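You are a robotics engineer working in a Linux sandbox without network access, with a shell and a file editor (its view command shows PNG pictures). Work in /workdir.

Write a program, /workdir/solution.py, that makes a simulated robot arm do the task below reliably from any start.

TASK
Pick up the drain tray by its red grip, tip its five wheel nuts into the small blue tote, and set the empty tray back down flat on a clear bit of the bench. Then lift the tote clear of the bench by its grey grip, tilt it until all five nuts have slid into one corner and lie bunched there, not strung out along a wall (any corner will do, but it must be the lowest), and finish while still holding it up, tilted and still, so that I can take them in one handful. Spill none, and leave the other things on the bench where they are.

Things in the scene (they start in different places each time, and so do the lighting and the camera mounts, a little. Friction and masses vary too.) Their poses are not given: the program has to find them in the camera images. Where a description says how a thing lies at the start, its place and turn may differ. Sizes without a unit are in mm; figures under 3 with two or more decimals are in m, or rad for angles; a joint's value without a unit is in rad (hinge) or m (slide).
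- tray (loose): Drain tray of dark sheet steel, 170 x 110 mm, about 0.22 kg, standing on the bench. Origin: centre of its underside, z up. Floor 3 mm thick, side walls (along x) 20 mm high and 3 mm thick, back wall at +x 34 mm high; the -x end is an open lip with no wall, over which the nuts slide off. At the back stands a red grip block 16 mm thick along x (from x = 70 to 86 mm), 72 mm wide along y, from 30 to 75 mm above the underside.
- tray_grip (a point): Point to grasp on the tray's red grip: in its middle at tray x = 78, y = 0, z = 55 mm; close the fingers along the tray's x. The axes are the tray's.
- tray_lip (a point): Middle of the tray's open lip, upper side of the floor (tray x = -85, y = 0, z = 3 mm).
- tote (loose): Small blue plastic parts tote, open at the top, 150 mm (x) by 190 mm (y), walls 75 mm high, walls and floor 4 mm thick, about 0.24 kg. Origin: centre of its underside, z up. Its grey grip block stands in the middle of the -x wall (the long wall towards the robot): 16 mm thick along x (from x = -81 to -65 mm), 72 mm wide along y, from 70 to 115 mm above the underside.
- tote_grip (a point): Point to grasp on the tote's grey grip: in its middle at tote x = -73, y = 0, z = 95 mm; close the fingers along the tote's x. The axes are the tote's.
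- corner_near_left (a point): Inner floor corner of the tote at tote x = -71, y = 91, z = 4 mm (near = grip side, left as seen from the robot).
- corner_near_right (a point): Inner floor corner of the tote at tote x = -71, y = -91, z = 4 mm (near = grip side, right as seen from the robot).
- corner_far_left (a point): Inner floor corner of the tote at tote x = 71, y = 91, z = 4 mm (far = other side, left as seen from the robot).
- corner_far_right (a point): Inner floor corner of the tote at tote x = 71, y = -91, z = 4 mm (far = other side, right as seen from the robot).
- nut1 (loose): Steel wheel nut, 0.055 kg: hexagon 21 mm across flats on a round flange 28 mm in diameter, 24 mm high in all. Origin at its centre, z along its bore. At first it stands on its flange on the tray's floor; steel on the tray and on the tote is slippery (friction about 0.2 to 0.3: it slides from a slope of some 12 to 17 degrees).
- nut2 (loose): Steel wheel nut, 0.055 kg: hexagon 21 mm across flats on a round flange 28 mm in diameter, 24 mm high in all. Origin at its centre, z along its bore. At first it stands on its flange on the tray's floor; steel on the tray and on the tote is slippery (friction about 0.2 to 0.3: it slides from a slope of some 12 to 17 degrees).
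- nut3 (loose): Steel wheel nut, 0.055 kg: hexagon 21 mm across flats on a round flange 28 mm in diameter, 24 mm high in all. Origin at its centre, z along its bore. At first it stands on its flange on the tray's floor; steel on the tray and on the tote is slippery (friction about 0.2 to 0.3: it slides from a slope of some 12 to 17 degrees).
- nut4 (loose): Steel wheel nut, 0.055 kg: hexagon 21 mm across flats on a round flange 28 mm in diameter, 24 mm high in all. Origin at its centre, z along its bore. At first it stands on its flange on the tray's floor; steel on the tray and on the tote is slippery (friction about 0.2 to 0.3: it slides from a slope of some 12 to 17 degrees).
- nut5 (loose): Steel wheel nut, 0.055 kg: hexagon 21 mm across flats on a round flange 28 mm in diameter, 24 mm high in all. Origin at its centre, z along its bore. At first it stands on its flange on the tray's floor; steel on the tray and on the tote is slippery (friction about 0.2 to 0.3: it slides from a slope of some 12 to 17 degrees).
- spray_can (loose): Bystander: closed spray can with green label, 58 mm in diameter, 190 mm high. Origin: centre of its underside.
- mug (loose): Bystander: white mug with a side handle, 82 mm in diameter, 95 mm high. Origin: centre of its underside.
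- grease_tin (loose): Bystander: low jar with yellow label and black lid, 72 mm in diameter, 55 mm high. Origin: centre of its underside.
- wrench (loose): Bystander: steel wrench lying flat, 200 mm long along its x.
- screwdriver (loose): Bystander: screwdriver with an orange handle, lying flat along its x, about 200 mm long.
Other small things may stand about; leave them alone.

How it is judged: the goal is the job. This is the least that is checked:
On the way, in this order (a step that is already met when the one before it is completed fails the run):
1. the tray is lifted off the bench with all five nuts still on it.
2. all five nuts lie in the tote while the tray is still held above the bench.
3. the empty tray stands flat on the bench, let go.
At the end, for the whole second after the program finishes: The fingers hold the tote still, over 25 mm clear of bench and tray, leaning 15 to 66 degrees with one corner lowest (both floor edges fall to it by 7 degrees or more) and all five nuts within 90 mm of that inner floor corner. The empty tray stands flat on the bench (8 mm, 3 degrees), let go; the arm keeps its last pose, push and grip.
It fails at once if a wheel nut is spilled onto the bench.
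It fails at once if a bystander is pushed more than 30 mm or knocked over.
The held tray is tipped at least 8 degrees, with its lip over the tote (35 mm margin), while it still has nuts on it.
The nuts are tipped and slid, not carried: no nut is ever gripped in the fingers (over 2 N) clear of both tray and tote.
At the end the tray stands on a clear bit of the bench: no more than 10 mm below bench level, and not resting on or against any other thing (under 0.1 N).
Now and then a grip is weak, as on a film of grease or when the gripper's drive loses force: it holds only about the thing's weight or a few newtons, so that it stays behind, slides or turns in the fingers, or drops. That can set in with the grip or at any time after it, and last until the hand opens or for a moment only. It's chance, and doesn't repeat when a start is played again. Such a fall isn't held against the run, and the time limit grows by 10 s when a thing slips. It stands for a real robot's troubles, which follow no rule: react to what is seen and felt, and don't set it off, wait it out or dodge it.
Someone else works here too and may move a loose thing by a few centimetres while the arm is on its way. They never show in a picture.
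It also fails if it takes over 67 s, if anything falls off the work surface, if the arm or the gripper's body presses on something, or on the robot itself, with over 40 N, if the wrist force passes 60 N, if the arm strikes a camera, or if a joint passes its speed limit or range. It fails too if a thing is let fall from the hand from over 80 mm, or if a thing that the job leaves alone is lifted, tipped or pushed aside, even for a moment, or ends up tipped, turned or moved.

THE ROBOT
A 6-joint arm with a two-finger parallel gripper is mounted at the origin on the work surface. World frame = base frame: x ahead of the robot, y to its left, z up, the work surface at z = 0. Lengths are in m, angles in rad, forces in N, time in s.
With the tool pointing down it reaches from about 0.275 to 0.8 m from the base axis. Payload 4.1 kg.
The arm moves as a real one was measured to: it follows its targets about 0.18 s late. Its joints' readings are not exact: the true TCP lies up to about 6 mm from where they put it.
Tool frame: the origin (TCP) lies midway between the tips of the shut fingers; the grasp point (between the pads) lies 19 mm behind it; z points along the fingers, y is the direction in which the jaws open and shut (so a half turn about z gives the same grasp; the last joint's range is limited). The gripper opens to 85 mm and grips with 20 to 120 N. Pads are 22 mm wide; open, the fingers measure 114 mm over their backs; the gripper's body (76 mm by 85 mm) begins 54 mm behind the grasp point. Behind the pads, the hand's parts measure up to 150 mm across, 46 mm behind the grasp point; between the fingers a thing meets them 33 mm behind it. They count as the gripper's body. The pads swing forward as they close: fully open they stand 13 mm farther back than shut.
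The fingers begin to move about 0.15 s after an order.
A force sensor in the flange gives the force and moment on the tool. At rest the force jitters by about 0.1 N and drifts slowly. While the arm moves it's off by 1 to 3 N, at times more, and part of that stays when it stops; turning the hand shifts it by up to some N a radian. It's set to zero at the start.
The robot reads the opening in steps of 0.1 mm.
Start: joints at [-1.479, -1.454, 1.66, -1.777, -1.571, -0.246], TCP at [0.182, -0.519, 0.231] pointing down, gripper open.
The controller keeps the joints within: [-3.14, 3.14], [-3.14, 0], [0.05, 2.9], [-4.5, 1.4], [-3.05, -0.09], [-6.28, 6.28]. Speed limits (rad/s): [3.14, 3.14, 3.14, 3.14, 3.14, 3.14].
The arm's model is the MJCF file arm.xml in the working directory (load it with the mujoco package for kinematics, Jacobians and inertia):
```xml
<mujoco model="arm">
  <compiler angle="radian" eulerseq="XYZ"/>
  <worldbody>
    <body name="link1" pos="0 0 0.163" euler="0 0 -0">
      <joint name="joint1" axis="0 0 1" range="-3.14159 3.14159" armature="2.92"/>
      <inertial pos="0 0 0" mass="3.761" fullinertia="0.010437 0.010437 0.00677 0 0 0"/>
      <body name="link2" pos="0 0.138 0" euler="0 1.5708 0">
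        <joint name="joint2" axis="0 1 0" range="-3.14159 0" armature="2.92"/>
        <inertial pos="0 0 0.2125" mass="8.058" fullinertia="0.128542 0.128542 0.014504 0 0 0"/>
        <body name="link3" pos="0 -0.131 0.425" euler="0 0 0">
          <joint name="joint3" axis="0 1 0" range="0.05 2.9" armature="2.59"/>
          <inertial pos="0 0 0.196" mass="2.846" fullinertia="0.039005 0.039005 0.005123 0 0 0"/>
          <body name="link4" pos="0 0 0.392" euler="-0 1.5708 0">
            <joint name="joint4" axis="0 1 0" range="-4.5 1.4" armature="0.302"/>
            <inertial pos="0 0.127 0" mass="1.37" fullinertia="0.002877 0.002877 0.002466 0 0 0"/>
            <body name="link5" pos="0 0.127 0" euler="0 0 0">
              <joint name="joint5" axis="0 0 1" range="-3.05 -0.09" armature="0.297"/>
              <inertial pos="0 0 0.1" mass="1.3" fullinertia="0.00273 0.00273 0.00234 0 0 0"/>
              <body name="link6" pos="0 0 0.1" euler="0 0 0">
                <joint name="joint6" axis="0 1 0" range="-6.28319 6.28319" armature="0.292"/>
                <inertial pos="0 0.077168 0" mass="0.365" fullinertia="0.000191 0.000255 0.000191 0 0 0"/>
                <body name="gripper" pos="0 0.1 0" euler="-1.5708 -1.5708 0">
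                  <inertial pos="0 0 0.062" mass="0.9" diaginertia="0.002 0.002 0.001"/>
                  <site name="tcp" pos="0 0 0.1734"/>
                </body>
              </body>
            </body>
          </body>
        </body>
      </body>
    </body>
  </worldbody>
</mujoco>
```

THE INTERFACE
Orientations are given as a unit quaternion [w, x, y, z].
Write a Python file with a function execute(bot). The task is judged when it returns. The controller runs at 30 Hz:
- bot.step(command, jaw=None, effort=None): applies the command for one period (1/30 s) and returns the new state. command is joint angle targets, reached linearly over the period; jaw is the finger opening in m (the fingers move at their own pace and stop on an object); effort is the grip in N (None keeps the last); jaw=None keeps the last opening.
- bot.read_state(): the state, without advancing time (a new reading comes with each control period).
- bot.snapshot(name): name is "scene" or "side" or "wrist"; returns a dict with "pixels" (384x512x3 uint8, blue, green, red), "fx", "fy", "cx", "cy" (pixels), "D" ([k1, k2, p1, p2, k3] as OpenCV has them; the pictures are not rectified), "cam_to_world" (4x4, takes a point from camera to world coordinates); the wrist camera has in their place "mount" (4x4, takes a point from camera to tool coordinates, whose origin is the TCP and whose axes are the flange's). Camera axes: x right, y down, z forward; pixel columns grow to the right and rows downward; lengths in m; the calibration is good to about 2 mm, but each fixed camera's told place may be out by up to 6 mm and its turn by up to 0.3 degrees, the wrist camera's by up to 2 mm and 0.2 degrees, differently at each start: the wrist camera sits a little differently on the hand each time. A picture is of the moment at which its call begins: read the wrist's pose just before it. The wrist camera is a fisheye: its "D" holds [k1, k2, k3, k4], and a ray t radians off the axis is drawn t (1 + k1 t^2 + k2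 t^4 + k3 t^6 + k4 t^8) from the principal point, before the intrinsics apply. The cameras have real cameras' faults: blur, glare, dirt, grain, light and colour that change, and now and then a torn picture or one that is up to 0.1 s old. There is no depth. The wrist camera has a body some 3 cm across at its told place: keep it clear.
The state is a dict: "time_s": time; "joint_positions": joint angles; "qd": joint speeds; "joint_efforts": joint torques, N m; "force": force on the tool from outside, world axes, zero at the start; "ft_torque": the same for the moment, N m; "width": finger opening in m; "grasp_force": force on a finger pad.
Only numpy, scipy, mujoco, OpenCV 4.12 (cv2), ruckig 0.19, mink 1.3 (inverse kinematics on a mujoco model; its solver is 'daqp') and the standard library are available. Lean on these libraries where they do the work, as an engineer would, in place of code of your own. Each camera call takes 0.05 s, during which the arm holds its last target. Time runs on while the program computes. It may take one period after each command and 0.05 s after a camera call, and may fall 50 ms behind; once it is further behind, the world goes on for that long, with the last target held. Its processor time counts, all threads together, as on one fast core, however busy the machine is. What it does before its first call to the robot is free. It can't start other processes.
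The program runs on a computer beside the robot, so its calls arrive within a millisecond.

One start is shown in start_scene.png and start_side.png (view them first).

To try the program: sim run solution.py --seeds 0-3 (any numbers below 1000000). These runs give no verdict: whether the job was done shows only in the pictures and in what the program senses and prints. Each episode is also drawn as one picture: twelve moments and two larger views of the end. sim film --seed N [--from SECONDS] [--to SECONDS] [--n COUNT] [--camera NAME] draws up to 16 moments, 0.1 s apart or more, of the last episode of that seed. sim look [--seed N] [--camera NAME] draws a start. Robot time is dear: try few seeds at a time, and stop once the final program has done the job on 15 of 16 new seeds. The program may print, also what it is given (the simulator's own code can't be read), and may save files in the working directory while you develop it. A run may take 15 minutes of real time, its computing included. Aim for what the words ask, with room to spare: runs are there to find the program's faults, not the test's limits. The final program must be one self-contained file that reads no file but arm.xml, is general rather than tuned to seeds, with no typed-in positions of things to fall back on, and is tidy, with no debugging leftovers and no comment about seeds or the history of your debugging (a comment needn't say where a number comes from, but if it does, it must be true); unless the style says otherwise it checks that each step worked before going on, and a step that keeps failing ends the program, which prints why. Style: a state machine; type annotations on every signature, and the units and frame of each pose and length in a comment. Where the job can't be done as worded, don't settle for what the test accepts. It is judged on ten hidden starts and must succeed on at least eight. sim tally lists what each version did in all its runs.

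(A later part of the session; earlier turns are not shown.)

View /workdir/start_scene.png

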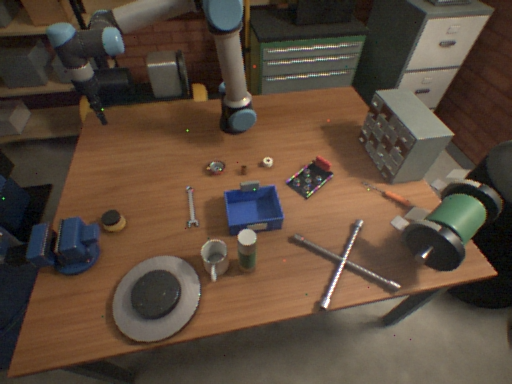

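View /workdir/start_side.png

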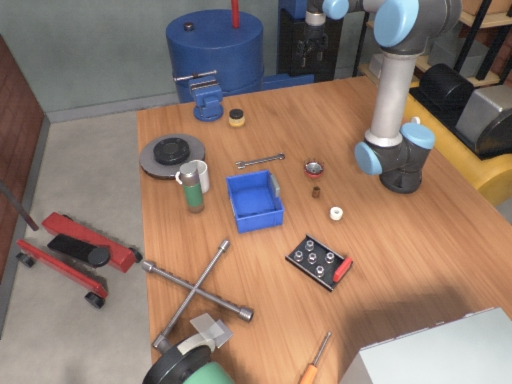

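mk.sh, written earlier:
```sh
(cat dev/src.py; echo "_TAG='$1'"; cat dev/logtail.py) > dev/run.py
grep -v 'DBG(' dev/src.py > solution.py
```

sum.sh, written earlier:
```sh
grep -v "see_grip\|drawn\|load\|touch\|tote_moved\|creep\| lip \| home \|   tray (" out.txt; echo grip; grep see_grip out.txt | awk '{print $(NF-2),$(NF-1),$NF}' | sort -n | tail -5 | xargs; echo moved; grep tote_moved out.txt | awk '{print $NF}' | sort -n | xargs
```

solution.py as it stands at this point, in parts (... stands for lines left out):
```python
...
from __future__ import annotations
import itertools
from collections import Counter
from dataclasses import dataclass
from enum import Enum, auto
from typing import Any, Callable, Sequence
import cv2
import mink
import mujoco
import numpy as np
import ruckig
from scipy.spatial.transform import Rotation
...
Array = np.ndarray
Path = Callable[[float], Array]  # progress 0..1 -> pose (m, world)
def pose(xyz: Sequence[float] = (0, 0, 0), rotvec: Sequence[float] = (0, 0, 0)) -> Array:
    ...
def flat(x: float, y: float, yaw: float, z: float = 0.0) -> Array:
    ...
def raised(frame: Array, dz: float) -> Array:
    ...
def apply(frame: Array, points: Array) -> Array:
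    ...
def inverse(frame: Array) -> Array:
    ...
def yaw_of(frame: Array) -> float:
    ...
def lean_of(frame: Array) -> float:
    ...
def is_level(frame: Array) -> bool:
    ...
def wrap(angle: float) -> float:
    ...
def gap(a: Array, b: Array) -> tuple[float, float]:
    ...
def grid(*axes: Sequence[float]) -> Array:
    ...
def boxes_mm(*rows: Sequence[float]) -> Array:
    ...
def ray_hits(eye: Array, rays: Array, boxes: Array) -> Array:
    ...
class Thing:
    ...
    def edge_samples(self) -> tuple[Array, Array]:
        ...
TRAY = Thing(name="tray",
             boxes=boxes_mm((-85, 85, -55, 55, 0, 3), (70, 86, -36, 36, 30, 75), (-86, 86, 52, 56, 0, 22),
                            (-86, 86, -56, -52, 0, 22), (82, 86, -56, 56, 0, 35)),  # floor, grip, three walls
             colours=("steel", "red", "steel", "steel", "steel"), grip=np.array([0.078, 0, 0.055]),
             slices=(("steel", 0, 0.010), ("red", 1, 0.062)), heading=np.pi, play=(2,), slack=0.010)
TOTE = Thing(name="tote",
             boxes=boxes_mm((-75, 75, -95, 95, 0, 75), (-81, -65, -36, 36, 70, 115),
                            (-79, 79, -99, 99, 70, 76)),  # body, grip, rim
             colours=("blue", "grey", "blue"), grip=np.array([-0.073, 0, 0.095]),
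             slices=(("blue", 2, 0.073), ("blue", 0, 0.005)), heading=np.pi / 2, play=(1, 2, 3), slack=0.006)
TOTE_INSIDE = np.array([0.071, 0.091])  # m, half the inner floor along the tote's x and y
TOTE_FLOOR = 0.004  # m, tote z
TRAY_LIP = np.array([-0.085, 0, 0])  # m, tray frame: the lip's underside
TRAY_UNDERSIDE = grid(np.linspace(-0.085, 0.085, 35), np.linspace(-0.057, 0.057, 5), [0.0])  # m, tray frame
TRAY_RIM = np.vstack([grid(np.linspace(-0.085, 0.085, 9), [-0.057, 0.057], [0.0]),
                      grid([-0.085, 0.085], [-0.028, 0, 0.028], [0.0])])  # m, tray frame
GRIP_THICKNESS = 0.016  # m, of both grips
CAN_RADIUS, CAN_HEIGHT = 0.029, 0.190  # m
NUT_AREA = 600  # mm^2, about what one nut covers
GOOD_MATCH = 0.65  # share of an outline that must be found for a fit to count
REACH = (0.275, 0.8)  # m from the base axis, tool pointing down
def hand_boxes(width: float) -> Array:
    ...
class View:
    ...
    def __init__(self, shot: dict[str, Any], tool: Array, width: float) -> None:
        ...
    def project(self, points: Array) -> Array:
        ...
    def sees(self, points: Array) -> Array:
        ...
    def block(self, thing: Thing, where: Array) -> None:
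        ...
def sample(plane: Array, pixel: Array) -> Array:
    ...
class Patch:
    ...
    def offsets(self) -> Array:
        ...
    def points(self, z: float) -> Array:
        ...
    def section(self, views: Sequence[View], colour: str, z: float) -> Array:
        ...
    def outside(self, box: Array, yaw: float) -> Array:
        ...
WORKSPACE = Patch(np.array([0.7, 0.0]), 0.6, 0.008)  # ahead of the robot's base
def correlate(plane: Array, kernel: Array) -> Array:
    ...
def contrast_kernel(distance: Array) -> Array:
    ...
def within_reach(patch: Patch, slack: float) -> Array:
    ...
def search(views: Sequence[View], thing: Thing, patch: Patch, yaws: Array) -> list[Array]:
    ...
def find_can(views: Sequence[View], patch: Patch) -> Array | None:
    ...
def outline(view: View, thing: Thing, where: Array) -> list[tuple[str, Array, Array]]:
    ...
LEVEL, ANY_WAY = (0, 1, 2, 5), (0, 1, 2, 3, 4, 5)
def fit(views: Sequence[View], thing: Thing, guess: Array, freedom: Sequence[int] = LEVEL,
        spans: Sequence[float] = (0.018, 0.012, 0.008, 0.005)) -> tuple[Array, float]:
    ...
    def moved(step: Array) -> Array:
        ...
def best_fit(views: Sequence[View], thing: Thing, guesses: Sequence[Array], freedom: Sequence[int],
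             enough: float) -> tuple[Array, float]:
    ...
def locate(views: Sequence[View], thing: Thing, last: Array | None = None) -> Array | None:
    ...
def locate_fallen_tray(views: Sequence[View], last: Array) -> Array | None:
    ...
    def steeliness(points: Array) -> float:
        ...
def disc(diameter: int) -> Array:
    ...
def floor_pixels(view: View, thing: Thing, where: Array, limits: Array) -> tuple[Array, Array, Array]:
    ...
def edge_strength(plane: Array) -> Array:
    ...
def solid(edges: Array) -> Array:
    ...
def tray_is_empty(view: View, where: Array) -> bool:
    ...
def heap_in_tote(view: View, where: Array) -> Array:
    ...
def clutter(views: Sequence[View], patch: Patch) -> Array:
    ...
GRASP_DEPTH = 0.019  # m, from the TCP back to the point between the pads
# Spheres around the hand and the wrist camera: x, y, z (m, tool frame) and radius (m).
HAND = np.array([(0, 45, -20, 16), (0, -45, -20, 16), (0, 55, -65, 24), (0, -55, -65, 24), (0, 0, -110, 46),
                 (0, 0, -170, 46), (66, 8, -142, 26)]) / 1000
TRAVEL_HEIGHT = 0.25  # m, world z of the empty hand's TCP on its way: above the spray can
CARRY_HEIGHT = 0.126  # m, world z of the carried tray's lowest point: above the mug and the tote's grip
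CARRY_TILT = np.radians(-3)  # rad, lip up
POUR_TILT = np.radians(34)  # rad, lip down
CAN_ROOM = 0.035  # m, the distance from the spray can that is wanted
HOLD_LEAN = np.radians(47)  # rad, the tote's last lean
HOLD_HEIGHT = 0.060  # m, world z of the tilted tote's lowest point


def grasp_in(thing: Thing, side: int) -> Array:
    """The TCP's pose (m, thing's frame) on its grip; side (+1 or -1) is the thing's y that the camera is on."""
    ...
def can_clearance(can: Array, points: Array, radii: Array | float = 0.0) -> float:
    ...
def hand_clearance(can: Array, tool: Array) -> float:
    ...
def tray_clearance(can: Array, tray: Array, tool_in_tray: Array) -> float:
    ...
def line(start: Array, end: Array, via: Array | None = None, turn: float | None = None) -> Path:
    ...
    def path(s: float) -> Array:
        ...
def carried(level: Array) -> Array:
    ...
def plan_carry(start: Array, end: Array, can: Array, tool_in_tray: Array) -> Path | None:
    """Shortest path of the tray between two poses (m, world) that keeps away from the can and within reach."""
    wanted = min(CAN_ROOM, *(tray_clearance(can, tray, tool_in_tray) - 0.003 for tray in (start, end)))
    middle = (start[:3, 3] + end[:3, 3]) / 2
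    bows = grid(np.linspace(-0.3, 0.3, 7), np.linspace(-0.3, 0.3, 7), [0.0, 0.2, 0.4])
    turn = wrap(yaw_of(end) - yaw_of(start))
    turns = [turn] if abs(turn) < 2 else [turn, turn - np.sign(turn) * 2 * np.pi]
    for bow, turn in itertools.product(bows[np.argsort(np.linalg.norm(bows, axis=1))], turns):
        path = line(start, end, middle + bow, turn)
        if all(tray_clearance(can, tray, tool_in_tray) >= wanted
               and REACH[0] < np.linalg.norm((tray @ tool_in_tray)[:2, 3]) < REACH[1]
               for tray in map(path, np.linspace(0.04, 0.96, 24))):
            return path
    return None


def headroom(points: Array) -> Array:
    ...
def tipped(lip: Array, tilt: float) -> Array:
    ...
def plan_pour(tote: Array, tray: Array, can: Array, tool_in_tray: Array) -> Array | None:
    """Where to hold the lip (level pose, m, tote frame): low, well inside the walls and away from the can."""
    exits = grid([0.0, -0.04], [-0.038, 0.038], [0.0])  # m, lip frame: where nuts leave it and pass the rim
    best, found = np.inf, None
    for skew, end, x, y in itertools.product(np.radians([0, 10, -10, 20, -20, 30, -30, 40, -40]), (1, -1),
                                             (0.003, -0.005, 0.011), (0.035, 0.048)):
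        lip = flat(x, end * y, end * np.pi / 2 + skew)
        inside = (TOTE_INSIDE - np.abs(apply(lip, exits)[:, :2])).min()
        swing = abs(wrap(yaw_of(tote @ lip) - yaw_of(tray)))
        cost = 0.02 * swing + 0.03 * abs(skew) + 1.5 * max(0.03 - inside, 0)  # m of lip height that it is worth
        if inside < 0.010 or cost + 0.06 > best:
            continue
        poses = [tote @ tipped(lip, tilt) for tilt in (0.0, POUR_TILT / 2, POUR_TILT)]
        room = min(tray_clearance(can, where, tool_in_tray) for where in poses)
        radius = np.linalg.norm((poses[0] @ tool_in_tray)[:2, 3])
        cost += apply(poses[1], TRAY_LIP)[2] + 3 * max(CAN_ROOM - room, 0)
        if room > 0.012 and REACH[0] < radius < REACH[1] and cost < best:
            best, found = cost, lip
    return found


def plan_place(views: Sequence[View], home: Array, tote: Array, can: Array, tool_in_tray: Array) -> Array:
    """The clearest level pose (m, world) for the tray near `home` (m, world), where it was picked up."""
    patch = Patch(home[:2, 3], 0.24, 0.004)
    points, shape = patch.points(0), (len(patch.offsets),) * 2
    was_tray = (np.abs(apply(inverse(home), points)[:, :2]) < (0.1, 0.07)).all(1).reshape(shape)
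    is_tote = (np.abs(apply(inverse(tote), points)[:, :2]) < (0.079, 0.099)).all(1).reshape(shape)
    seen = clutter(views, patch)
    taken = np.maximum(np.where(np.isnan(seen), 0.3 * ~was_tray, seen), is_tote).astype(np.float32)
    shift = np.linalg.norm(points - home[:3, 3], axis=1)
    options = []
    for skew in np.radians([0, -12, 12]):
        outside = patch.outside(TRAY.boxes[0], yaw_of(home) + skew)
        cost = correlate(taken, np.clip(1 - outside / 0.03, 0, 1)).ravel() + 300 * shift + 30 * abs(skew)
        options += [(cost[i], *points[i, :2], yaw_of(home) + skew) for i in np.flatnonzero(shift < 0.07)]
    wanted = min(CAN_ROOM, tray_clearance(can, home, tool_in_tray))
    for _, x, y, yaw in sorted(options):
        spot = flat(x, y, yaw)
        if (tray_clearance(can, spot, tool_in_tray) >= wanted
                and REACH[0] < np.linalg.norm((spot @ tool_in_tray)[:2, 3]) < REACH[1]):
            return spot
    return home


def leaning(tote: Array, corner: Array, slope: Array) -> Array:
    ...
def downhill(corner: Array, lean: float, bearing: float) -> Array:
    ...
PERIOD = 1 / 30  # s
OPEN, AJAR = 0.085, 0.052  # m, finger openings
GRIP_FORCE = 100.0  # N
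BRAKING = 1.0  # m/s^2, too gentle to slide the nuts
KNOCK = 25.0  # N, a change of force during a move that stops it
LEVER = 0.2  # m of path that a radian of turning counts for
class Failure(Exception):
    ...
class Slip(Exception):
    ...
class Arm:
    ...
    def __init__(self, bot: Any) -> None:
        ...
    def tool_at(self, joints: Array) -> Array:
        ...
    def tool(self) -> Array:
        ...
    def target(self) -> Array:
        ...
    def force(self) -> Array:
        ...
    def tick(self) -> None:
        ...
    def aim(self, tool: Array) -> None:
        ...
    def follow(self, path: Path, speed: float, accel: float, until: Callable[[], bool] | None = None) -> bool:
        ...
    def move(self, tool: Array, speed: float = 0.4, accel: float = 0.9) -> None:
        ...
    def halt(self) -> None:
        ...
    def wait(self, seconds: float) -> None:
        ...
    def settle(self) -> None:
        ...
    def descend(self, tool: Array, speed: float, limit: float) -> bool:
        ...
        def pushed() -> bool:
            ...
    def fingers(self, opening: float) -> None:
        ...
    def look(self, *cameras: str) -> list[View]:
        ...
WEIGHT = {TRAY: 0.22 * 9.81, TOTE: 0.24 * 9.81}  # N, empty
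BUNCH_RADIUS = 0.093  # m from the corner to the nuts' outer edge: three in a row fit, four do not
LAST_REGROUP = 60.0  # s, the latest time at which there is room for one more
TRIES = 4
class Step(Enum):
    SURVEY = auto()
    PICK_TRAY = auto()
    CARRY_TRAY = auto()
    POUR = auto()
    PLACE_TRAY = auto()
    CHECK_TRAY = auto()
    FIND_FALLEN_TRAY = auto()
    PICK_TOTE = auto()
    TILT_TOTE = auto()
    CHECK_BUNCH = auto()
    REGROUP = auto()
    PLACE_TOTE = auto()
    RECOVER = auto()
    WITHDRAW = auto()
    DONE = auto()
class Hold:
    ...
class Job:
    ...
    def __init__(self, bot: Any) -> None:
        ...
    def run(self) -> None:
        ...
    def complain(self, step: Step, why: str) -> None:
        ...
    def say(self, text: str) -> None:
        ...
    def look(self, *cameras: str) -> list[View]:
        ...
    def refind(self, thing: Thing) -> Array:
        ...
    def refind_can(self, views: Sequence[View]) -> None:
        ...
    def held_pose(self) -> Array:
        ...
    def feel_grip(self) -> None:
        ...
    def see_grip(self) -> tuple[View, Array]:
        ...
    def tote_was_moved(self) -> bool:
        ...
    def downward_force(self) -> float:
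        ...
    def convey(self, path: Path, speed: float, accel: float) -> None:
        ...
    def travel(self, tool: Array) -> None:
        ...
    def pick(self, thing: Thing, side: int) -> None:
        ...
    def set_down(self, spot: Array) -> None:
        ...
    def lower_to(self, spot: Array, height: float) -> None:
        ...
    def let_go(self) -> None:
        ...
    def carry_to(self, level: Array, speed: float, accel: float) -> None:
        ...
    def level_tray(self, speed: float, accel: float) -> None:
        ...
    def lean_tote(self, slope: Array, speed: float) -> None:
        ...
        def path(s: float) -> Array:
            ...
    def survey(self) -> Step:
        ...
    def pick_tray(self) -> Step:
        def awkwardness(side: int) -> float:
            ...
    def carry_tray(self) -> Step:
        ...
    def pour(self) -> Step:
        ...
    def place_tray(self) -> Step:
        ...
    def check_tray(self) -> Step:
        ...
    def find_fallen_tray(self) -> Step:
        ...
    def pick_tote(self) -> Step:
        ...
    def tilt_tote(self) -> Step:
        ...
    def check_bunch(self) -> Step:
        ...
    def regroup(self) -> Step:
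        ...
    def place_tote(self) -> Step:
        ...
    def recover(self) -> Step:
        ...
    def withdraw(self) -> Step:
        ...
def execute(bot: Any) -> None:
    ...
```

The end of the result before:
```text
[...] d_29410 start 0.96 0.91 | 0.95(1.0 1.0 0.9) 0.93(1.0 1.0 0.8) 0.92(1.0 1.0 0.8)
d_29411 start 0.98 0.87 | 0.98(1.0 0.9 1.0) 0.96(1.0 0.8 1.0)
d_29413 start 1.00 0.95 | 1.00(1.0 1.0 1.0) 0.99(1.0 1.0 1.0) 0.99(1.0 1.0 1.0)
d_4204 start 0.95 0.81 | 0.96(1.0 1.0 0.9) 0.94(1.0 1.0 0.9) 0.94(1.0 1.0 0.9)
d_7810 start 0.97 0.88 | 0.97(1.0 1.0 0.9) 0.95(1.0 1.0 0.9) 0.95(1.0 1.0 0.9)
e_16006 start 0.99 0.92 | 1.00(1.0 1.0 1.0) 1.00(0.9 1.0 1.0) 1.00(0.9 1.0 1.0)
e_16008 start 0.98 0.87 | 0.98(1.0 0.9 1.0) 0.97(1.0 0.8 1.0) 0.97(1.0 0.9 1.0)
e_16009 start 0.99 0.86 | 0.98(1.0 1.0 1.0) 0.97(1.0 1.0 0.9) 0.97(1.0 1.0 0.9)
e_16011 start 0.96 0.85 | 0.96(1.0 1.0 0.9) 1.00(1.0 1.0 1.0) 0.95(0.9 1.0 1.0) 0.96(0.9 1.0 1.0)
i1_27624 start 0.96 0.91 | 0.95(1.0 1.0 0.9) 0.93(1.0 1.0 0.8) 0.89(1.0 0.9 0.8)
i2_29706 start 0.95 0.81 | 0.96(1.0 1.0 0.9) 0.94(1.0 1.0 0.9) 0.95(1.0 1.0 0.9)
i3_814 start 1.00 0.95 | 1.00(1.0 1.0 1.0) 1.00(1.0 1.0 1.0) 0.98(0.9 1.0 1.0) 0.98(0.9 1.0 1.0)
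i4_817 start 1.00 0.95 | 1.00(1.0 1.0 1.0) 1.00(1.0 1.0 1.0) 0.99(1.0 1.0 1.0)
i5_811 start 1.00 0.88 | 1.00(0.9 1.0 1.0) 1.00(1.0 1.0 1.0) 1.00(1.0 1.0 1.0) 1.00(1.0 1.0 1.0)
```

```bash
cd /workdir; cat > dev/t18.py <<'E'
import sys,time; sys.path.insert(0,'dev')
from src import *
import src; src.DBG=lambda *a:None
class Bot:
    def __init__(s): s.q=np.array([-1.479,-1.454,1.66,-1.777,-1.571,-.246]); s.t=0; s.Q=[s.q]
    def read_state(s): return dict(time_s=s.t,joint_positions=s.q,qd=np.zeros(6),force=np.zeros(3),width=.015,grasp_force=100)
    def step(s,c,jaw=None,effort=None): s.q=np.array(c); s.Q.append(s.q); s.t+=1/30; return s.read_state()
def one(seed):
    r=np.random.default_rng(seed)
    while True:
        tote=flat(r.uniform(.44,.62),r.uniform(-.23,.06),r.uniform(-.42,.42)); tray=flat(r.uniform(.43,.62),r.uniform(.11,.34),r.uniform(.95,2.0)); can=np.array([r.uniform(.62,.78),r.uniform(-.12,.15)])
        out=lambda T,p,h:(np.abs(apply(inverse(T),p)[:,:2])-h).max(1).min(); c=np.array([[*can,0]])
        if out(tote,c,(.079,.099))>.05 and out(tray,c,(.085,.055))>.055 and out(tote,apply(tray,TRAY_RIM),(.079,.099))>.02: break
    b=Bot(); J=Job(b); J.can=can; J.where={TRAY:tray,TOTE:tote}; a=J.arm
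    try:
        side=min((-1,1),key=lambda s:abs(wrap(yaw_of(tray@grasp_in(TRAY,s))-yaw_of(a.target)))+500*max(.025-hand_clearance(can,tray@grasp_in(TRAY,s)),0)); G=grasp_in(TRAY,side)
        J.travel(tray@G); J.hold=Hold(TRAY,G,G,1,.015); J.level_tray(.3,1); t=time.process_time()
        lip=plan_pour(tote,J.held_pose(),can,G)
        if lip is None: return ('nopour',seed)
        J.carry_to(tote@lip@pose(-TRAY_LIP),.3,1); dt=time.process_time()-t
        a.move(tote@tipped(lip,.1)@G); J.convey(lambda s:tote@tipped(lip,.1+s*.77),.3,1); room=min(tray_clearance(can,tote@tipped(lip,x),G) for x in(.1,.3,.6))
        J.level_tray(.3,1); J.carry_to(tray,.3,1); J.corner=np.array([1,-np.sign(lip[1,3])]); G=grasp_in(TOTE,int(J.corner[1])); a.watch=None
        J.travel(tote@G); J.hold=Hold(TOTE,G,G,1,.015); J.tilt_tote(); m=9
        for l,bb in((56,80),(52,96),(56,10),(52,-6)):
            J.lean_tote(downhill(J.corner,np.radians(l),np.radians(bb)),.25); m=min(m,hand_clearance(can,a.target),can_clearance(can,apply(J.held_pose(),TOTE.edge_samples()[0])))
    except Failure as e: return (str(e),seed)
    Q=np.array(b.Q); return ('ok',seed,room,np.degrees(wrap(yaw_of(lip)-np.sign(lip[1,3])*np.pi/2)),lip[1,3]<0,apply(tipped(lip,.35),TRAY_LIP)[2],m,abs(Q[:,5]).max(),Q[:,2].min(),Q[:,2].max(),Q[:,4].min(),Q[:,4].max(),abs(np.diff(Q,axis=0)).max()*30,dt)
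if __name__=='__main__':
    from multiprocessing import Pool
    o=Pool(4).map(one,range(300)); print([x for x in o if x[0]!='ok']); A=np.array([x[2:] for x in o if x[0]=='ok'],float); np.set_printoptions(precision=3,suppress=True,linewidth=150)
    print('room skew flip lipz toteroom q6 q3min q3max q5min q5max speed dt'); print(np.percentile(A,[0,5,50,95,100],axis=0)); print(A[:,2].mean(),(abs(A[:,1])>25).mean())
E
OMP_NUM_THREADS=1 python dev/t18.py; awk 'length>120 && !/DBG/ {print NR": "length}' dev/src.py; python -m pyflakes dev/src.py 2>&1 | head -3
```

```text
[("a pose is out of the arm's reach", 106), ('no way round the spray can', 274)]
room skew flip lipz toteroom q6 q3min q3max q5min q5max speed dt
[[  0.03  -40.      0.      0.077   0.023   1.154   0.07    1.935  -2.548  -1.518   1.39    0.042]
 [  0.038   0.      0.      0.077   0.039   1.196   0.285   2.01   -2.158  -1.175   1.47    0.046]
 [  0.09    0.      0.      0.077   0.096   1.437   0.931   2.146  -1.885  -0.922   1.666   0.06 ]
 [  0.189  10.      0.      0.085   0.21    3.169   1.26    2.333  -1.624  -0.725   2.4     0.088]
 [  0.297  20.      1.      0.089   0.299   3.917   1.338   2.384  -1.615  -0.672   2.4     0.22 ]]
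0.020134228187919462 0.003355704697986577
466: 123
dev/src.py:989:13: undefined name 'DBG'
dev/src.py:1003:13: undefined name 'DBG'
dev/src.py:1068:9: undefined name 'DBG'
```

```bash
cd /workdir; python - <<'E'
s=open('dev/src.py').read()
def rep(a,b):
    global s
    assert s.count(a)>=1,a
    s=s.replace(a,b)
rep('''    area = cv2.morphologyEx(cv2.morphologyEx(np.pad(edges, 20), cv2.MORPH_CLOSE, disc(21)), cv2.MORPH_OPEN, disc(11)).sum()
''','''    filled = cv2.morphologyEx(np.pad(edges, 20), cv2.MORPH_CLOSE, disc(21))
    area = cv2.morphologyEx(filled, cv2.MORPH_OPEN, disc(11)).sum()
''')
rep("if room > 0.012 and REACH[0] < radius < REACH[1] and cost < best:","if room > CAN_LEAST and REACH[0] < radius < REACH[1] - 0.03 and cost < best:")
rep("CAN_ROOM = 0.035  # m, the distance from the spray can that is wanted","CAN_ROOM, CAN_LEAST = 0.035, 0.015  # m from the spray can: what is wanted, and what will do")
rep("tool_in_tray) > 0.015","tool_in_tray) > CAN_LEAST")
rep("    for bow, turn in itertools.product(bows[np.argsort(np.linalg.norm(bows, axis=1))], turns):","    bows = bows[np.argsort(np.linalg.norm(bows, axis=1))]\n    for room, bow, turn in itertools.product((wanted, min(wanted, CAN_LEAST)), bows, turns):")
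rep("tool_in_tray) >= wanted","tool_in_tray) >= room")
open('dev/src.py','w').write(s)
E
OMP_NUM_THREADS=1 python dev/t18.py | head -1; sh dev/mk.sh f; python -m pyflakes solution.py; sed -n '1,/^class Job/p' solution.py
```

```bash
cd /workdir; sim run dev/run.py --seeds 30-33 > out.txt; sh dev/sum.sh
```

```text
[("a pose is out of the arm's reach", 106)]
"""Tip five wheel nuts from a drain tray into a tote, then present them bunched in one corner of it.

Units are m, rad, N and s. A pose is a 4x4 matrix; `a_in_b` takes points from frame a to frame b, and a
pose named without a frame is in the world (robot base) frame.
"""
from __future__ import annotations

import itertools
from collections import Counter
from dataclasses import dataclass
from enum import Enum, auto
from typing import Any, Callable, Sequence

import cv2
import mink
import mujoco
import numpy as np
import ruckig
from scipy.spatial.transform import Rotation

cv2.setNumThreads(1)

Array = np.ndarray
Path = Callable[[float], Array]  # progress 0..1 -> pose (m, world)


# ------------------------------------------------------------------------------------------ geometry

def pose(xyz: Sequence[float] = (0, 0, 0), rotvec: Sequence[float] = (0, 0, 0)) -> Array:
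    """Pose from a position (m) and a rotation vector (rad), both in the parent frame."""
    out = np.eye(4)
    out[:3, :3] = cv2.Rodrigues(np.array(rotvec, float))[0]
    out[:3, 3] = xyz
    return out


def flat(x: float, y: float, yaw: float, z: float = 0.0) -> Array:
    """Level pose at x, y, z (m), turned by yaw (rad), in the parent frame."""
    return pose((x, y, z), (0, 0, yaw))


def raised(frame: Array, dz: float) -> Array:
    """The pose moved by dz (m) along world z."""
    return pose((0, 0, dz)) @ frame


def apply(frame: Array, points: Array) -> Array:
    """Points (m) taken from the pose's own frame to its parent frame."""
    return points @ frame[:3, :3].T + frame[:3, 3]


def inverse(frame: Array) -> Array:
    return np.linalg.inv(frame)


def yaw_of(frame: Array) -> float:
    """Heading (rad) of the pose's x axis in the parent frame."""
    return float(np.arctan2(frame[1, 0], frame[0, 0]))


def lean_of(frame: Array) -> float:
    """Angle (rad) between the pose's z axis and the parent's."""
    return float(np.arccos(np.clip(frame[2, 2], -1, 1)))


def is_level(frame: Array) -> bool:
    return lean_of(frame) < 1e-3


def wrap(angle: float) -> float:
    return (angle + np.pi) % (2 * np.pi) - np.pi


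def gap(a: Array, b: Array) -> tuple[float, float]:
    """Distance (m) and angle (rad) between two poses in one frame."""
    turn = np.arccos(np.clip((np.trace(a[:3, :3].T @ b[:3, :3]) - 1) / 2, -1, 1))
    return float(np.linalg.norm(a[:3, 3] - b[:3, 3])), float(turn)


def grid(*axes: Sequence[float]) -> Array:
    """All combinations of the given coordinates, one per row."""
    return np.stack(np.meshgrid(*axes, indexing="ij"), -1).reshape(-1, len(axes))


def boxes_mm(*rows: Sequence[float]) -> Array:
    """Boxes given as (x0, x1, y0, y1, z0, z1) in mm -> array [box, axis, low/high] in m."""
    return np.array(rows, float).reshape(-1, 3, 2) / 1000


def ray_hits(eye: Array, rays: Array, boxes: Array) -> Array:
    """Where each ray enters each box, in ray lengths (inf if it misses); all in the boxes' frame (m)."""
    rays = np.where(np.abs(rays) < 1e-9, 1e-9, rays)[:, None, :]
    low, high = (boxes[:, :, 0] - eye) / rays, (boxes[:, :, 1] - eye) / rays
    enter, leave = np.minimum(low, high).max(-1), np.maximum(low, high).min(-1)
    return np.where((enter < leave) & (leave > 0), enter, np.inf)


# -------------------------------------------------------------------------------------------- things

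@dataclass(frozen=True, eq=False)
class Thing:
    """A thing to be handled, as coloured boxes; all lengths in m in its own frame."""
    name: str
    boxes: Array
    colours: tuple[str, ...]  # one per box
    grip: Array  # the point to grasp
    slices: tuple[tuple[str, int, float], ...]  # (colour, box, height in m) of the sections to search for
    heading: float  # rad, how far its x axis can be turned from the world's
    play: tuple[int, ...]  # the ways it can slip in the fingers, of (x, y, z, turn about x, y, z)
    slack: float  # m, the least slip that the wrist camera tells for sure

    def edge_samples(self) -> tuple[Array, Array]:
        """Points (m, own frame) along the edges of all boxes, and the edges' directions."""
        points, along = [], []
        for box, axis in itertools.product(self.boxes, range(3)):
            length = box[axis, 1] - box[axis, 0]
            if length > 0.012:
                axes = list(box)
                axes[axis] = np.linspace(box[axis, 0] + 0.005, box[axis, 1] - 0.005, int(length / 0.008) + 1)
                points.append(grid(*axes))
                along.append(np.tile(np.eye(3)[axis], (len(points[-1]), 1)))
        return np.vstack(points), np.vstack(along)


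TRAY = Thing(name="tray",
             boxes=boxes_mm((-85, 85, -55, 55, 0, 3), (70, 86, -36, 36, 30, 75), (-86, 86, 52, 56, 0, 22),
                            (-86, 86, -56, -52, 0, 22), (82, 86, -56, 56, 0, 35)),  # floor, grip, three walls
             colours=("steel", "red", "steel", "steel", "steel"), grip=np.array([0.078, 0, 0.055]),
             slices=(("steel", 0, 0.010), ("red", 1, 0.062)), heading=np.pi, play=(2,), slack=0.010)
TOTE = Thing(name="tote",
             boxes=boxes_mm((-75, 75, -95, 95, 0, 75), (-81, -65, -36, 36, 70, 115),
                            (-79, 79, -99, 99, 70, 76)),  # body, grip, rim
             colours=("blue", "grey", "blue"), grip=np.array([-0.073, 0, 0.095]),
             slices=(("blue", 2, 0.073), ("blue", 0, 0.005)), heading=np.pi / 2, play=(1, 2, 3), slack=0.010)
TOTE_INSIDE = np.array([0.071, 0.091])  # m, half the inner floor along the tote's x and y
TOTE_FLOOR = 0.004  # m, tote z
TRAY_LIP = np.array([-0.085, 0, 0])  # m, tray frame: the lip's underside
TRAY_UNDERSIDE = grid(np.linspace(-0.085, 0.085, 35), np.linspace(-0.057, 0.057, 5), [0.0])  # m, tray frame
TRAY_RIM = np.vstack([grid(np.linspace(-0.085, 0.085, 9), [-0.057, 0.057], [0.0]),
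                      grid([-0.085, 0.085], [-0.028, 0, 0.028], [0.0])])  # m, tray frame
GRIP_THICKNESS = 0.016  # m, of both grips
CAN_RADIUS, CAN_HEIGHT = 0.029, 0.190  # m
NUTS = 5
NUT_AREA = 600  # mm^2, about what one nut covers
GOOD_MATCH = 0.65  # share of an outline that must be found for a fit to count
REACH = (0.275, 0.8)  # m from the base axis, tool pointing down


# -------------------------------------------------------------------------------------------- vision

def hand_boxes(width: float) -> Array:
    """The gripper and wrist as boxes (m, tool frame) at a finger opening (m)."""
    half, share = width * 500, width / 0.085  # mm; share of the full opening
    rows = [(-38, 38, -45, 45, -130, -105), (-45, 45, -45, 45, -330, -130)]
    links = [(half + 10, 2 - 13 * share)]  # mm: outer y and foremost z of each step of a finger's outline
    links += zip(np.linspace(34 + 36 * share, 68 + 6 * share, 4), np.linspace(-42 - 17 * share, -78 - 21 * share, 4))
    for outer, front in links:
        rows += [(-14, 14, half - 2, outer, -130, front), (-14, 14, -outer, 2 - half, -130, front)]
    return boxes_mm(*rows)


class View:
    """One picture with its camera model, colour measures and whatever is known to block it."""

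    def __init__(self, shot: dict[str, Any], tool: Array, width: float) -> None:
        """tool: the TCP's pose (m, world) and width: the finger opening (m) when the picture was taken."""
        self.fisheye = "mount" in shot
        self.camera = tool @ shot["mount"] if self.fisheye else np.array(shot["cam_to_world"])  # m, world
        self.world_in_camera = inverse(self.camera)
        self.focal = np.array([shot["fx"], shot["fy"]])
        self.centre = np.array([shot["cx"], shot["cy"]])
        self.distortion = np.array(shot["D"])
        self.pixels = shot["pixels"]
        self.blockers = [(inverse(tool), hand_boxes(width))]  # (world in the blocker's frame, its boxes)
        smooth = cv2.GaussianBlur(self.pixels.astype(np.float32), (0, 0), 0.8)
        b, g, r = cv2.split(np.log(smooth + 12))
        self.redder, self.yellower, self.light = r - g, g - b, (r + g + b) / 3
        # The bench fills most of the arm's reach, so the median there is the wood's colour.
        spots = grid(np.linspace(0.25, 0.75, 21), np.linspace(-0.4, 0.5, 37), [0.0])
        spots = self.project(spots[self.sees(spots)])
        self.wood = [float(np.median(sample(plane, spots))) if len(spots) else 0.0
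                     for plane in (self.redder, self.yellower, self.light)]
        duller = self.wood[0] - self.redder, self.wood[1] - self.yellower
        bluer = -self.yellower - 0.6 * self.redder
        green = cv2.blur(duller[0] - np.maximum(duller[1] + 0.06, 0.08), (3, 3)) * (self.yellower > -0.15)
        steel = 1.5 * duller[1] + np.maximum(duller[0], 0) + 0.2 * np.clip(self.wood[2] - self.light, 0, 1)
        self.colour = {  # about 1 on that colour, and 0 or less on wood
            "blue": np.clip(bluer / 0.3, -0.5, 1),
            "red": np.clip(self.redder - 1.5 * np.maximum(self.yellower, 0) - 0.1, 0, 0.7) / 0.6,
            "green": np.clip(green / 0.17, 0, 1),
            "steel": np.clip(steel, 0, 1) * np.clip(1.8 - 4 * bluer, 0, 1),
        }

    def project(self, points: Array) -> Array:
        """Pixel columns and rows of points (m, world); far outside the picture if out of the field of view."""
        p = apply(self.world_in_camera, points)
        radial = np.hypot(p[:, 0], p[:, 1]) + 1e-12
        angle = np.arctan2(radial, p[:, 2])
        k = self.distortion
        if self.fisheye:
            t2 = angle * angle
            xy = p[:, :2] * (angle * (1 + t2 * (k[0] + t2 * (k[1] + t2 * (k[2] + t2 * k[3])))) / radial)[:, None]
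        else:
            x, y = (p[:, :2] / np.maximum(p[:, 2:], 1e-3)).T
            r2 = x * x + y * y
            scale = 1 + r2 * (k[0] + r2 * (k[1] + r2 * k[4]))
            xy = np.stack([x * scale + 2 * k[2] * x * y + k[3] * (r2 + 2 * x * x),
                           y * scale + 2 * k[3] * x * y + k[2] * (r2 + 2 * y * y)], 1)
        return np.where(angle[:, None] < (1.4 if self.fisheye else 0.9), xy * self.focal + self.centre, -1e3)

    def sees(self, points: Array) -> Array:
        """Which points (m, world) are in the picture and not behind a known blocker."""
        pixel = self.project(points)
        seen = ((pixel > 2) & (pixel < np.array(self.pixels.shape[1::-1]) - 3)).all(1)
        for frame, boxes in self.blockers:
            eye = apply(frame, self.camera[:3, 3])
            rays = apply(frame, points) - eye
            bounds = np.stack([boxes[:, :, 0].min(0), boxes[:, :, 1].max(0)], 1)[None]
            near = np.flatnonzero(seen & (ray_hits(eye, rays, bounds)[:, 0] < 1))
            seen[near] = ray_hits(eye, rays[near], boxes).min(1) >= 1
        return seen

    def block(self, boxes: Array, where: Array) -> None:
        """Note that boxes (m, own frame) at this pose (m, world) hide what is behind them."""
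        self.blockers.append((inverse(where), boxes + np.array([-0.002, 0.002])))


def sample(plane: Array, pixel: Array) -> Array:
    """The image plane's values at sub-pixel positions [..., (column, row)]."""
    spots = pixel.reshape(-1, 2).astype(np.float32)
    spots = np.pad(spots, ((0, 256 - len(spots) % 256), (0, 0))).reshape(-1, 256, 2)
    values = cv2.remap(plane, spots, None, cv2.INTER_LINEAR, borderMode=cv2.BORDER_REPLICATE)
    return values.ravel()[:pixel.size // 2].reshape(pixel.shape[:-1])


@dataclass
class Patch:
    """A square of the bench, cut into cells; maps over it are indexed [x, y]."""
    centre: Array  # x, y (m, world)
    half: float  # m
    cell: float  # m

    @property
    def offsets(self) -> Array:
        """The cells' distances (m) from the centre along either world axis."""
        count = int(round(self.half / self.cell))
        return np.arange(-count, count + 1) * self.cell

    def points(self, z: float) -> Array:
        """The cells' centres (m, world) at height z (m)."""
        return grid(self.centre[0] + self.offsets, self.centre[1] + self.offsets, [z])

    def section(self, views: Sequence[View], colour: str, z: float) -> Array:
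        """How much of a colour the views see, on average, in each cell at height z (m, world)."""
        points = self.points(z)
        total, count = np.zeros(len(points)), np.zeros(len(points))
        for view in views:
            seen = view.sees(points)
            total += seen * np.maximum(sample(view.colour[colour], view.project(points)), 0)
            count += seen
        return (total / np.maximum(count, 1)).reshape(len(self.offsets), -1).astype(np.float32)

    def outside(self, box: Array, yaw: float) -> Array:
        """Kernel of the distances (m) outside a box's plan (m, own frame) that is turned by yaw (rad)."""
        count = int((np.linalg.norm(np.abs(box[:2]).max(1)) + 0.03) / self.cell)
        span = np.arange(-count, count + 1) * self.cell
        local = grid(span, span) @ flat(0, 0, yaw)[:2, :2]
        return np.maximum(box[:2, 0] - local, local - box[:2, 1]).max(1).reshape(len(span), -1)


WORKSPACE = Patch(np.array([0.7, 0.0]), 0.6, 0.008)  # ahead of the robot's base


def correlate(plane: Array, kernel: Array) -> Array:
    return cv2.filter2D(plane, -1, kernel.astype(np.float32), borderType=cv2.BORDER_CONSTANT)


def contrast_kernel(distance: Array) -> Array:
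    """Kernel giving the mean inside a shape less the mean around it, from distances (m) outside the shape."""
    inside, around = distance <= 0, (distance > 0.004) & (distance < 0.025)
    return inside / inside.sum() - around / around.sum()


def within_reach(patch: Patch, slack: float) -> Array:
    """Map of the cells that lie in the arm's reach, give or take slack (m)."""
    radius = np.linalg.norm(patch.points(0), axis=1).reshape(len(patch.offsets), -1)
    return (radius > REACH[0] - slack) & (radius < REACH[1] + slack)


def search(views: Sequence[View], thing: Thing, patch: Patch, yaws: Array) -> list[Array]:
    """Up to three rough poses (m, world) of a thing standing on the patch at one of the yaws (rad), best first."""
    sections = [patch.section(views, colour, z) for colour, _, z in thing.slices]
    points, allowed = patch.points(0), within_reach(patch, 0.03)
    scored = []
    for yaw in yaws:
        score = allowed * sum(correlate(section, contrast_kernel(patch.outside(thing.boxes[box], yaw)))
                              for section, (_, box, _) in zip(sections, thing.slices))
        scored.append((float(score.max()), flat(*points[score.argmax(), :2], yaw)))
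    found: list[Array] = []
    for _, where in sorted(scored, key=lambda item: -item[0]):
        if len(found) < 3 and all(gap(where, other)[1] > 0.6 for other in found):
            found.append(where)
    return found


def find_can(views: Sequence[View], patch: Patch) -> Array | None:
    """The spray can's x, y (m, world) where two views agree on its green label; None if they do not."""
    span = np.arange(-10, 11) * patch.cell
    kernel = contrast_kernel(np.hypot(span[:, None], span) - CAN_RADIUS)
    scores = [correlate(np.mean([patch.section([view], "green", z) for z in (0.045, 0.075, 0.105)], axis=0), kernel)
< truncated lines 312-574 >
...s: float) -> Array:
        out = flat(0, 0, s * turn) @ start @ pose(rotvec=s * rest)
        out[:3, 3] = (1 - s) ** 2 * a + 2 * s * (1 - s) * b + s * s * c
        return out
    return path


def carried(level: Array) -> Array:
    """The tray's carrying pose (m, world) above a level pose on the bench."""
    return flat(*level[:2, 3], yaw_of(level), CARRY_HEIGHT) @ pose((0.085, 0, 0), (0, -CARRY_TILT, 0)) \
        @ pose((-0.085, 0, 0))


def plan_carry(start: Array, end: Array, turns: Sequence[float], can: Array, tool_in_tray: Array) -> Path | None:
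    """Shortest path of the tray between two poses (m, world) that keeps away from the can and within reach.

    turns: the turns (rad) about world z that it may make on the way, in order of preference.
    """
    wanted = min(CAN_ROOM, *(tray_clearance(can, tray, tool_in_tray) - 0.003 for tray in (start, end)))
    middle = (start[:3, 3] + end[:3, 3]) / 2
    bows = grid(np.linspace(-0.3, 0.3, 7), np.linspace(-0.3, 0.3, 7), [0.0, 0.2, 0.4])
    bows = bows[np.argsort(np.linalg.norm(bows, axis=1))]
    for room, bow, turn in itertools.product((wanted, min(wanted, CAN_LEAST)), bows, turns):
        path = line(start, end, middle + bow, turn)
        if all(tray_clearance(can, tray, tool_in_tray) >= room
               and REACH[0] < np.linalg.norm((tray @ tool_in_tray)[:2, 3]) < REACH[1]
               for tray in map(path, np.linspace(0.04, 0.96, 24))):
            return path
    return None


def headroom(points: Array) -> Array:
    """Height (m) that the tray's underside keeps above points (m, tote frame) in and around the tote."""
    margin = 0.009
    beyond_wall = (np.abs(points[:, :2]) - TOTE_INSIDE).max(1)
    beyond_grip = (np.abs(points[:, :2] - TOTE.grip[:2]) - (0.008, 0.036)).max(1)
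    # The tote's grip; the mug, should it stand by the tote; the rim; the nuts on the floor.
    return np.select([beyond_grip < margin, beyond_wall > 0.016, beyond_wall > -margin], [0.115, 0.095, 0.076],
                     0.050) + margin


def tipped(lip: Array, tilt: float) -> Array:
    """The tray's lowest safe pose (m, tote frame) at a tilt (rad), its lip at the level pose `lip` (m, tote)."""
    tray = lip @ pose(rotvec=(0, -tilt, 0)) @ pose(-TRAY_LIP)
    points = apply(tray, TRAY_UNDERSIDE)
    return raised(tray, float(np.max(headroom(points) - points[:, 2])))


def plan_pour(tote: Array, tray: Array, can: Array, tool_in_tray: Array) -> Array | None:
    """Where to hold the lip (level pose, m, tote frame): low, well inside the walls and away from the can."""
    exits = grid([0.0, -0.04], [-0.038, 0.038], [0.0])  # m, lip frame: where nuts leave it and pass the rim
    best, found = np.inf, None
    for skew, end, x, y in itertools.product(np.radians([0, 10, -10, 20, -20, 30, -30, 40, -40]), (1, -1),
                                             (0.003, -0.005, 0.011), (0.035, 0.048)):
        lip = flat(x, end * y, end * np.pi / 2 + skew)
        inside = (TOTE_INSIDE - np.abs(apply(lip, exits)[:, :2])).min()
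        swing = abs(wrap(yaw_of(tote @ lip) - yaw_of(tray)))
        cost = 0.02 * swing + 0.03 * abs(skew) + 1.5 * max(0.03 - inside, 0)  # m of lip height that it is worth
        if inside < 0.010 or cost + 0.06 > best:
            continue
        poses = [tote @ tipped(lip, tilt) for tilt in (0.0, POUR_TILT / 2, POUR_TILT)]
        room = min(tray_clearance(can, where, tool_in_tray) for where in poses)
        radius = np.linalg.norm((poses[0] @ tool_in_tray)[:2, 3])
        cost += apply(poses[1], TRAY_LIP)[2] + 3 * max(CAN_ROOM - room, 0)
        if room > CAN_LEAST and REACH[0] < radius < REACH[1] - 0.03 and cost < best:
            best, found = cost, lip
    return found


def plan_place(views: Sequence[View], home: Array, tote: Array, can: Array, tool_in_tray: Array) -> Array:
    """Where to set the tray (m, world): `home` (m, world), where it stood, or else the clearest spot near it."""
    patch = Patch(home[:2, 3], 0.24, 0.004)
    points, shape = patch.points(0), (len(patch.offsets),) * 2
    for view in views:
        view.block(TOTE.boxes, tote)
        view.block(np.array([[(-CAN_RADIUS, CAN_RADIUS)] * 2 + [(0, CAN_HEIGHT)]]), flat(*can, 0))
    maps = np.ma.masked_invalid([clutter(view, patch) for view in views])
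    was_tray = (np.abs(apply(inverse(home), points)[:, :2]) < (0.092, 0.062)).all(1).reshape(shape)
    near_tote = (np.abs(apply(inverse(tote), points)[:, :2]) < (0.089, 0.109)).all(1).reshape(shape)
    agreed = maps.min(0).filled(0) * (maps.count(0) > 1)  # glare fools one view at a time
    if np.maximum(agreed, near_tote)[was_tray].sum() < 4 and tray_clearance(can, home, tool_in_tray) > CAN_LEAST:
        return home
    taken = np.maximum(np.where(was_tray, agreed, maps.mean(0).filled(0.3)), near_tote).astype(np.float32)
    shift = np.linalg.norm(points - home[:3, 3], axis=1)
    options = []
    for skew in np.radians([0, -12, 12]):
        outside = patch.outside(TRAY.boxes[0], yaw_of(home) + skew)
        cost = correlate(taken, np.clip(1 - outside / 0.02, 0, 1)).ravel() + 300 * shift + 30 * abs(skew)
        options += [(cost[i], *points[i, :2], yaw_of(home) + skew) for i in np.flatnonzero(shift < 0.07)]
    for _, x, y, yaw in sorted(options):
        spot = flat(x, y, yaw)
        if (tray_clearance(can, spot, tool_in_tray) > CAN_LEAST
                and REACH[0] < np.linalg.norm((spot @ tool_in_tray)[:2, 3]) < REACH[1]):
            return spot
    return home


def leaning(tote: Array, corner: Array, slope: Array) -> Array:
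    """The held tote's pose (m, world) above its place on the bench, `tote` (m, world), with its floor falling.

    corner: the signs of the low corner's x and y; slope: lean (rad) times downhill direction, in the tote's x, y.
    On the low sides it stays above its own place, which is known to be free.
    """
    turned = pose(rotvec=(-slope[1], slope[0], 0))
    hull = apply(turned, np.vstack([grid(*TOTE.boxes[0]), grid(*TOTE.boxes[2])]))
    overhang = (hull[:, :2] * corner).max(0) - TOTE.boxes[2, :2, 1] + 0.015 * np.linalg.norm(slope)
    return tote @ pose((*(-corner * overhang), HOLD_HEIGHT - hull[:, 2].min())) @ turned


def downhill(corner: Array, lean: float, bearing: float) -> Array:
    """Slope (rad, tote x and y) towards a corner, `bearing` (rad) off the tote's x axis."""
    return lean * corner * np.array([np.cos(bearing), np.sin(bearing)])


# ----------------------------------------------------------------------------------------------- arm

PERIOD = 1 / 30  # s
OPEN, AJAR = 0.085, 0.052  # m, finger openings
GRIP_FORCE = 100.0  # N
BRAKING = 1.0  # m/s^2, too gentle to slide the nuts
KNOCK = 25.0  # N, a change of force during a move that stops it
LEVER = 0.2  # m of path that a radian of turning counts for


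class Failure(Exception):
    """A step did not work and may be tried again."""


class Slip(Exception):
    """The held thing is no longer firmly in the fingers."""


class Arm:
    """Cartesian moves, the gripper and the cameras."""

    def __init__(self, bot: Any) -> None:
        self.model = mujoco.MjModel.from_xml_path("arm.xml")
        self.solver = mink.Configuration(self.model)
        self.reading = mink.Configuration(self.model)
        self.task = mink.FrameTask("tcp", "site", position_cost=1.0, orientation_cost=0.3)
        self.limits = [mink.ConfigurationLimit(self.model, min_distance_from_limits=0.02)]
        self.bot = bot
        self.state: dict[str, Any] = bot.read_state()
        self.joints = np.array(self.state["joint_positions"])  # rad, as last ordered
        self.jaw = OPEN  # m, as last ordered
        self.watch: Callable[[], None] | None = None  # called after every period

    def tool_at(self, joints: Array) -> Array:
        """The TCP's pose (m, world) at these joint angles (rad)."""
        self.reading.update(np.array(joints))
        return self.reading.get_transform_frame_to_world("tcp", "site").as_matrix()

    @property
    def tool(self) -> Array:
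        """The TCP's pose (m, world) as read."""
        return self.tool_at(self.state["joint_positions"])

    @property
    def target(self) -> Array:
        """The TCP's pose (m, world) as last ordered."""
        return self.tool_at(self.joints)

    @property
    def force(self) -> Array:
        """Force on the tool (N, world)."""
        return np.array(self.state["force"])

    def tick(self) -> None:
        self.state = self.bot.step(self.joints, jaw=self.jaw, effort=GRIP_FORCE)
        if self.watch:
            self.watch()

    def aim(self, tool: Array) -> None:
        """Order the next period's TCP pose (m, world)."""
        self.solver.update(self.joints)
        self.task.set_target(mink.SE3.from_matrix(tool))
        for _ in range(3):
            velocity = mink.solve_ik(self.solver, [self.task], 1.0, "daqp", damping=1e-6, limits=self.limits)
            self.solver.integrate_inplace(velocity, 1.0)
        distance, turn = gap(self.tool_at(self.solver.q), tool)
        if distance > 0.01 or turn > 0.05:
            raise Failure("a pose is out of the arm's reach")
        step = self.solver.q - self.joints
        self.joints = self.joints + step * min(1.0, 2.4 * PERIOD / (np.abs(step).max() + 1e-9))
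        self.tick()

    def follow(self, path: Path, speed: float, accel: float, until: Callable[[], bool] | None = None) -> bool:
        """Move the TCP along a path within speed (m/s) and accel (m/s^2); True if `until` ended it early."""
        knots = np.linspace(0, 1, 25)
        steps = [gap(a, b) for a, b in itertools.pairwise(map(path, knots))]
        travelled = np.cumsum([0.0] + [np.hypot(d, LEVER * turn) + 1e-6 for d, turn in steps])
        request, timing = ruckig.InputParameter(1), ruckig.Trajectory(1)
        request.current_position, request.target_position = [0.0], [travelled[-1]]
        request.max_velocity, request.max_acceleration, request.max_jerk = [speed], [accel], [6 * accel]
        ruckig.Ruckig(1).calculate(request, timing)
        before = self.force
        for t in np.arange(PERIOD, timing.duration + PERIOD, PERIOD):
            (along,), (pace,), _ = timing.at_time(min(t, timing.duration))
            try:
                self.aim(path(float(np.interp(along, travelled, knots))))
            except Slip:
                self.watch = None
                for pace in np.arange(pace, 0, -BRAKING * PERIOD)[1:]:
                    along += pace * PERIOD
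                    self.aim(path(float(np.interp(along, travelled, knots))))
                raise
            if until and until():
                return True
            if np.linalg.norm(self.force - before) > KNOCK:
                self.halt()
                raise Failure("the hand pressed on something")
        return False

    def turns_to(self, tool: Array) -> list[float]:
        """The sensible turns (rad) about world z that reach a TCP pose (m, world) in the last joint's range."""
        start = self.target
        short = wrap(yaw_of(tool) - yaw_of(start))
        long = short - np.copysign(2 * np.pi, short)
        swing = wrap(np.arctan2(tool[1, 3], tool[0, 3]) - np.arctan2(start[1, 3], start[0, 3]))  # of the base
        limit = self.model.jnt_range[5, 1] - 0.6
        if abs(short) > 0.3 and abs(self.joints[5] + swing - short) > limit:
            return [long]
        return [short, long] if abs(short) > 2 and abs(self.joints[5] + swing - long) < limit else [short]

    def move(self, tool: Array, speed: float = 0.4, accel: float = 0.9) -> None:
        """Move the TCP straight to a pose (m, world)."""
        self.follow(line(self.target, tool, turn=self.turns_to(tool)[0]), speed, accel)

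    def halt(self) -> None:
        """Stay where the arm is now instead of where it was last ordered."""
        self.joints = np.array(self.state["joint_positions"])

    def wait(self, seconds: float) -> None:
        for _ in range(round(seconds / PERIOD)):
            self.tick()

    def settle(self) -> None:
        """Wait until the arm has stood still for as long as a picture can be old."""
        still = 0
        for _ in range(30):
            self.tick()
            resting = np.abs(self.state["qd"]).max() < 0.02
            still = still + 1 if resting and np.abs(self.joints - self.state["joint_positions"]).max() < 0.006 else 0
            if still >= 3:
                return

    def descend(self, tool: Array, speed: float, limit: float) -> bool:
        """Move down to a TCP pose (m, world); stop and return True if pushed up by more than limit (N)."""
        rest = self.force[2]

        def pushed() -> bool:
            return bool(self.force[2] - rest > limit)

        touched = self.follow(line(self.target, tool), speed, 0.6, pushed)
        for _ in range(6):
            if not touched:
                self.tick()
                touched = pushed()
        if touched:
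            self.halt()
        return touched

    def fingers(self, opening: float) -> None:
        """Move the fingers to an opening (m), or until they press on something."""
        self.jaw = opening
        self.wait(0.2)
        for _ in range(50):
            before = self.state["width"]
            self.tick()
            stalled = abs(self.state["width"] - before) < 2e-4 and self.state["grasp_force"] > 0.6 * GRIP_FORCE
            if abs(self.state["width"] - opening) < 0.004 or (stalled and opening < before):
                return

    def look(self, *cameras: str) -> list[View]:
        shots = []
        for name in cameras:
            self.state = self.bot.read_state()
            shots.append((self.bot.snapshot(name), self.tool, self.state["width"]))
        return [View(*shot) for shot in shots]


# ----------------------------------------------------------------------------------------------- job

WEIGHT = {TRAY: 0.22 * 9.81, TOTE: 0.24 * 9.81}  # N, empty
NUT_WEIGHT = 0.055 * 9.81  # N
BUNCH_RADIUS = 0.079  # m from the corner to a nut's centre: three in a row fit, four do not
REGROUPS = 6
LAST_REGROUP = 60.0  # s, the latest time at which there is room for one more
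TRIES = 4


class Step(Enum):
    SURVEY = auto()
    PICK_TRAY = auto()
    CARRY_TRAY = auto()
    POUR = auto()
    PLACE_TRAY = auto()
    CHECK_TRAY = auto()
    FIND_FALLEN_TRAY = auto()
    PICK_TOTE = auto()
    TILT_TOTE = auto()
    CHECK_BUNCH = auto()
    REGROUP = auto()
    PLACE_TOTE = auto()
    RECOVER = auto()
    WITHDRAW = auto()
    DONE = auto()


@dataclass
class Hold:
    """A thing in the fingers."""
    thing: Thing
    tool_in_thing: Array  # m, the TCP's pose in the thing's frame
    seen_in_tool: Array  # m, the thing's pose in the tool frame as the wrist camera last fitted it
    matched: float  # the share of its outline found in the first such fit
    width: float  # m, the finger opening on it
    trusted: bool = True  # False once it has slipped


class Job:
```

```text
seed 30: ran (41.93 s, 0.38 s of it while the program computed)
  peaks (forces smoothed over 0.04 s; joint_speed as a share of its limit): {'wrist_N': 20.63, 'joint_speed': 0.76}
  printed:
    [40.6 s] done: the farthest nut is 62 mm from the low corner
    log data/f_9727.pkl
seed 31: ran (63.9 s, 0.82 s of it while the program computed)
  peaks (forces smoothed over 0.04 s; joint_speed as a share of its limit): {'wrist_N': 24.06, 'joint_speed': 0.4}
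  printed:
    [ 0.1 s] SURVEY: the tray is not seen
    [ 9.3 s] PICK_TRAY: the grip gave: 50 N at 15.4 mm
    [42.0 s] PICK_TOTE: the grip gave: 32 N at 15.6 mm
    [52.5 s] the nuts are strung out to 100 mm from the corner
    [55.8 s] the nuts are strung out to 100 mm from the corner
    [59.0 s] the nuts are strung out to 100 mm from the corner
    [62.5 s] the nuts are strung out to 100 mm from the corner
    [62.5 s] giving up: the nuts do not bunch any closer
    log data/f_9728.pkl
seed 32: ran (42.97 s, 0.33 s of it while the program computed)
  peaks (forces smoothed over 0.04 s; joint_speed as a share of its limit): {'wrist_N': 15.9, 'joint_speed': 0.51}
  printed:
    [ 7.1 s] PICK_TRAY: the grip gave: 50 N at 15.4 mm
    [41.6 s] done: the farthest nut is 63 mm from the low corner
    log data/f_9729.pkl
seed 33: ran (38.48 s, 0.38 s of it while the program computed)
  peaks (forces smoothed over 0.04 s; joint_speed as a share of its limit): {'wrist_N': 20.98, 'joint_speed': 0.59}; upsets: ['tote was moved 18 mm at 28.0 s']
  printed:
    [37.1 s] done: the farthest nut is 62 mm from the low corner
    log data/f_9731.pkl
4 run
grip
1.600 0.000 0.980 1.600 0.000 0.980 1.800 0.000 0.710 1.800 0.000 0.890 2.300 0.000 0.810
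moved
0.100 0.100 0.200 0.400 0.600 0.800 0.800 0.900 0.900 1.000 1.200 2.400
```

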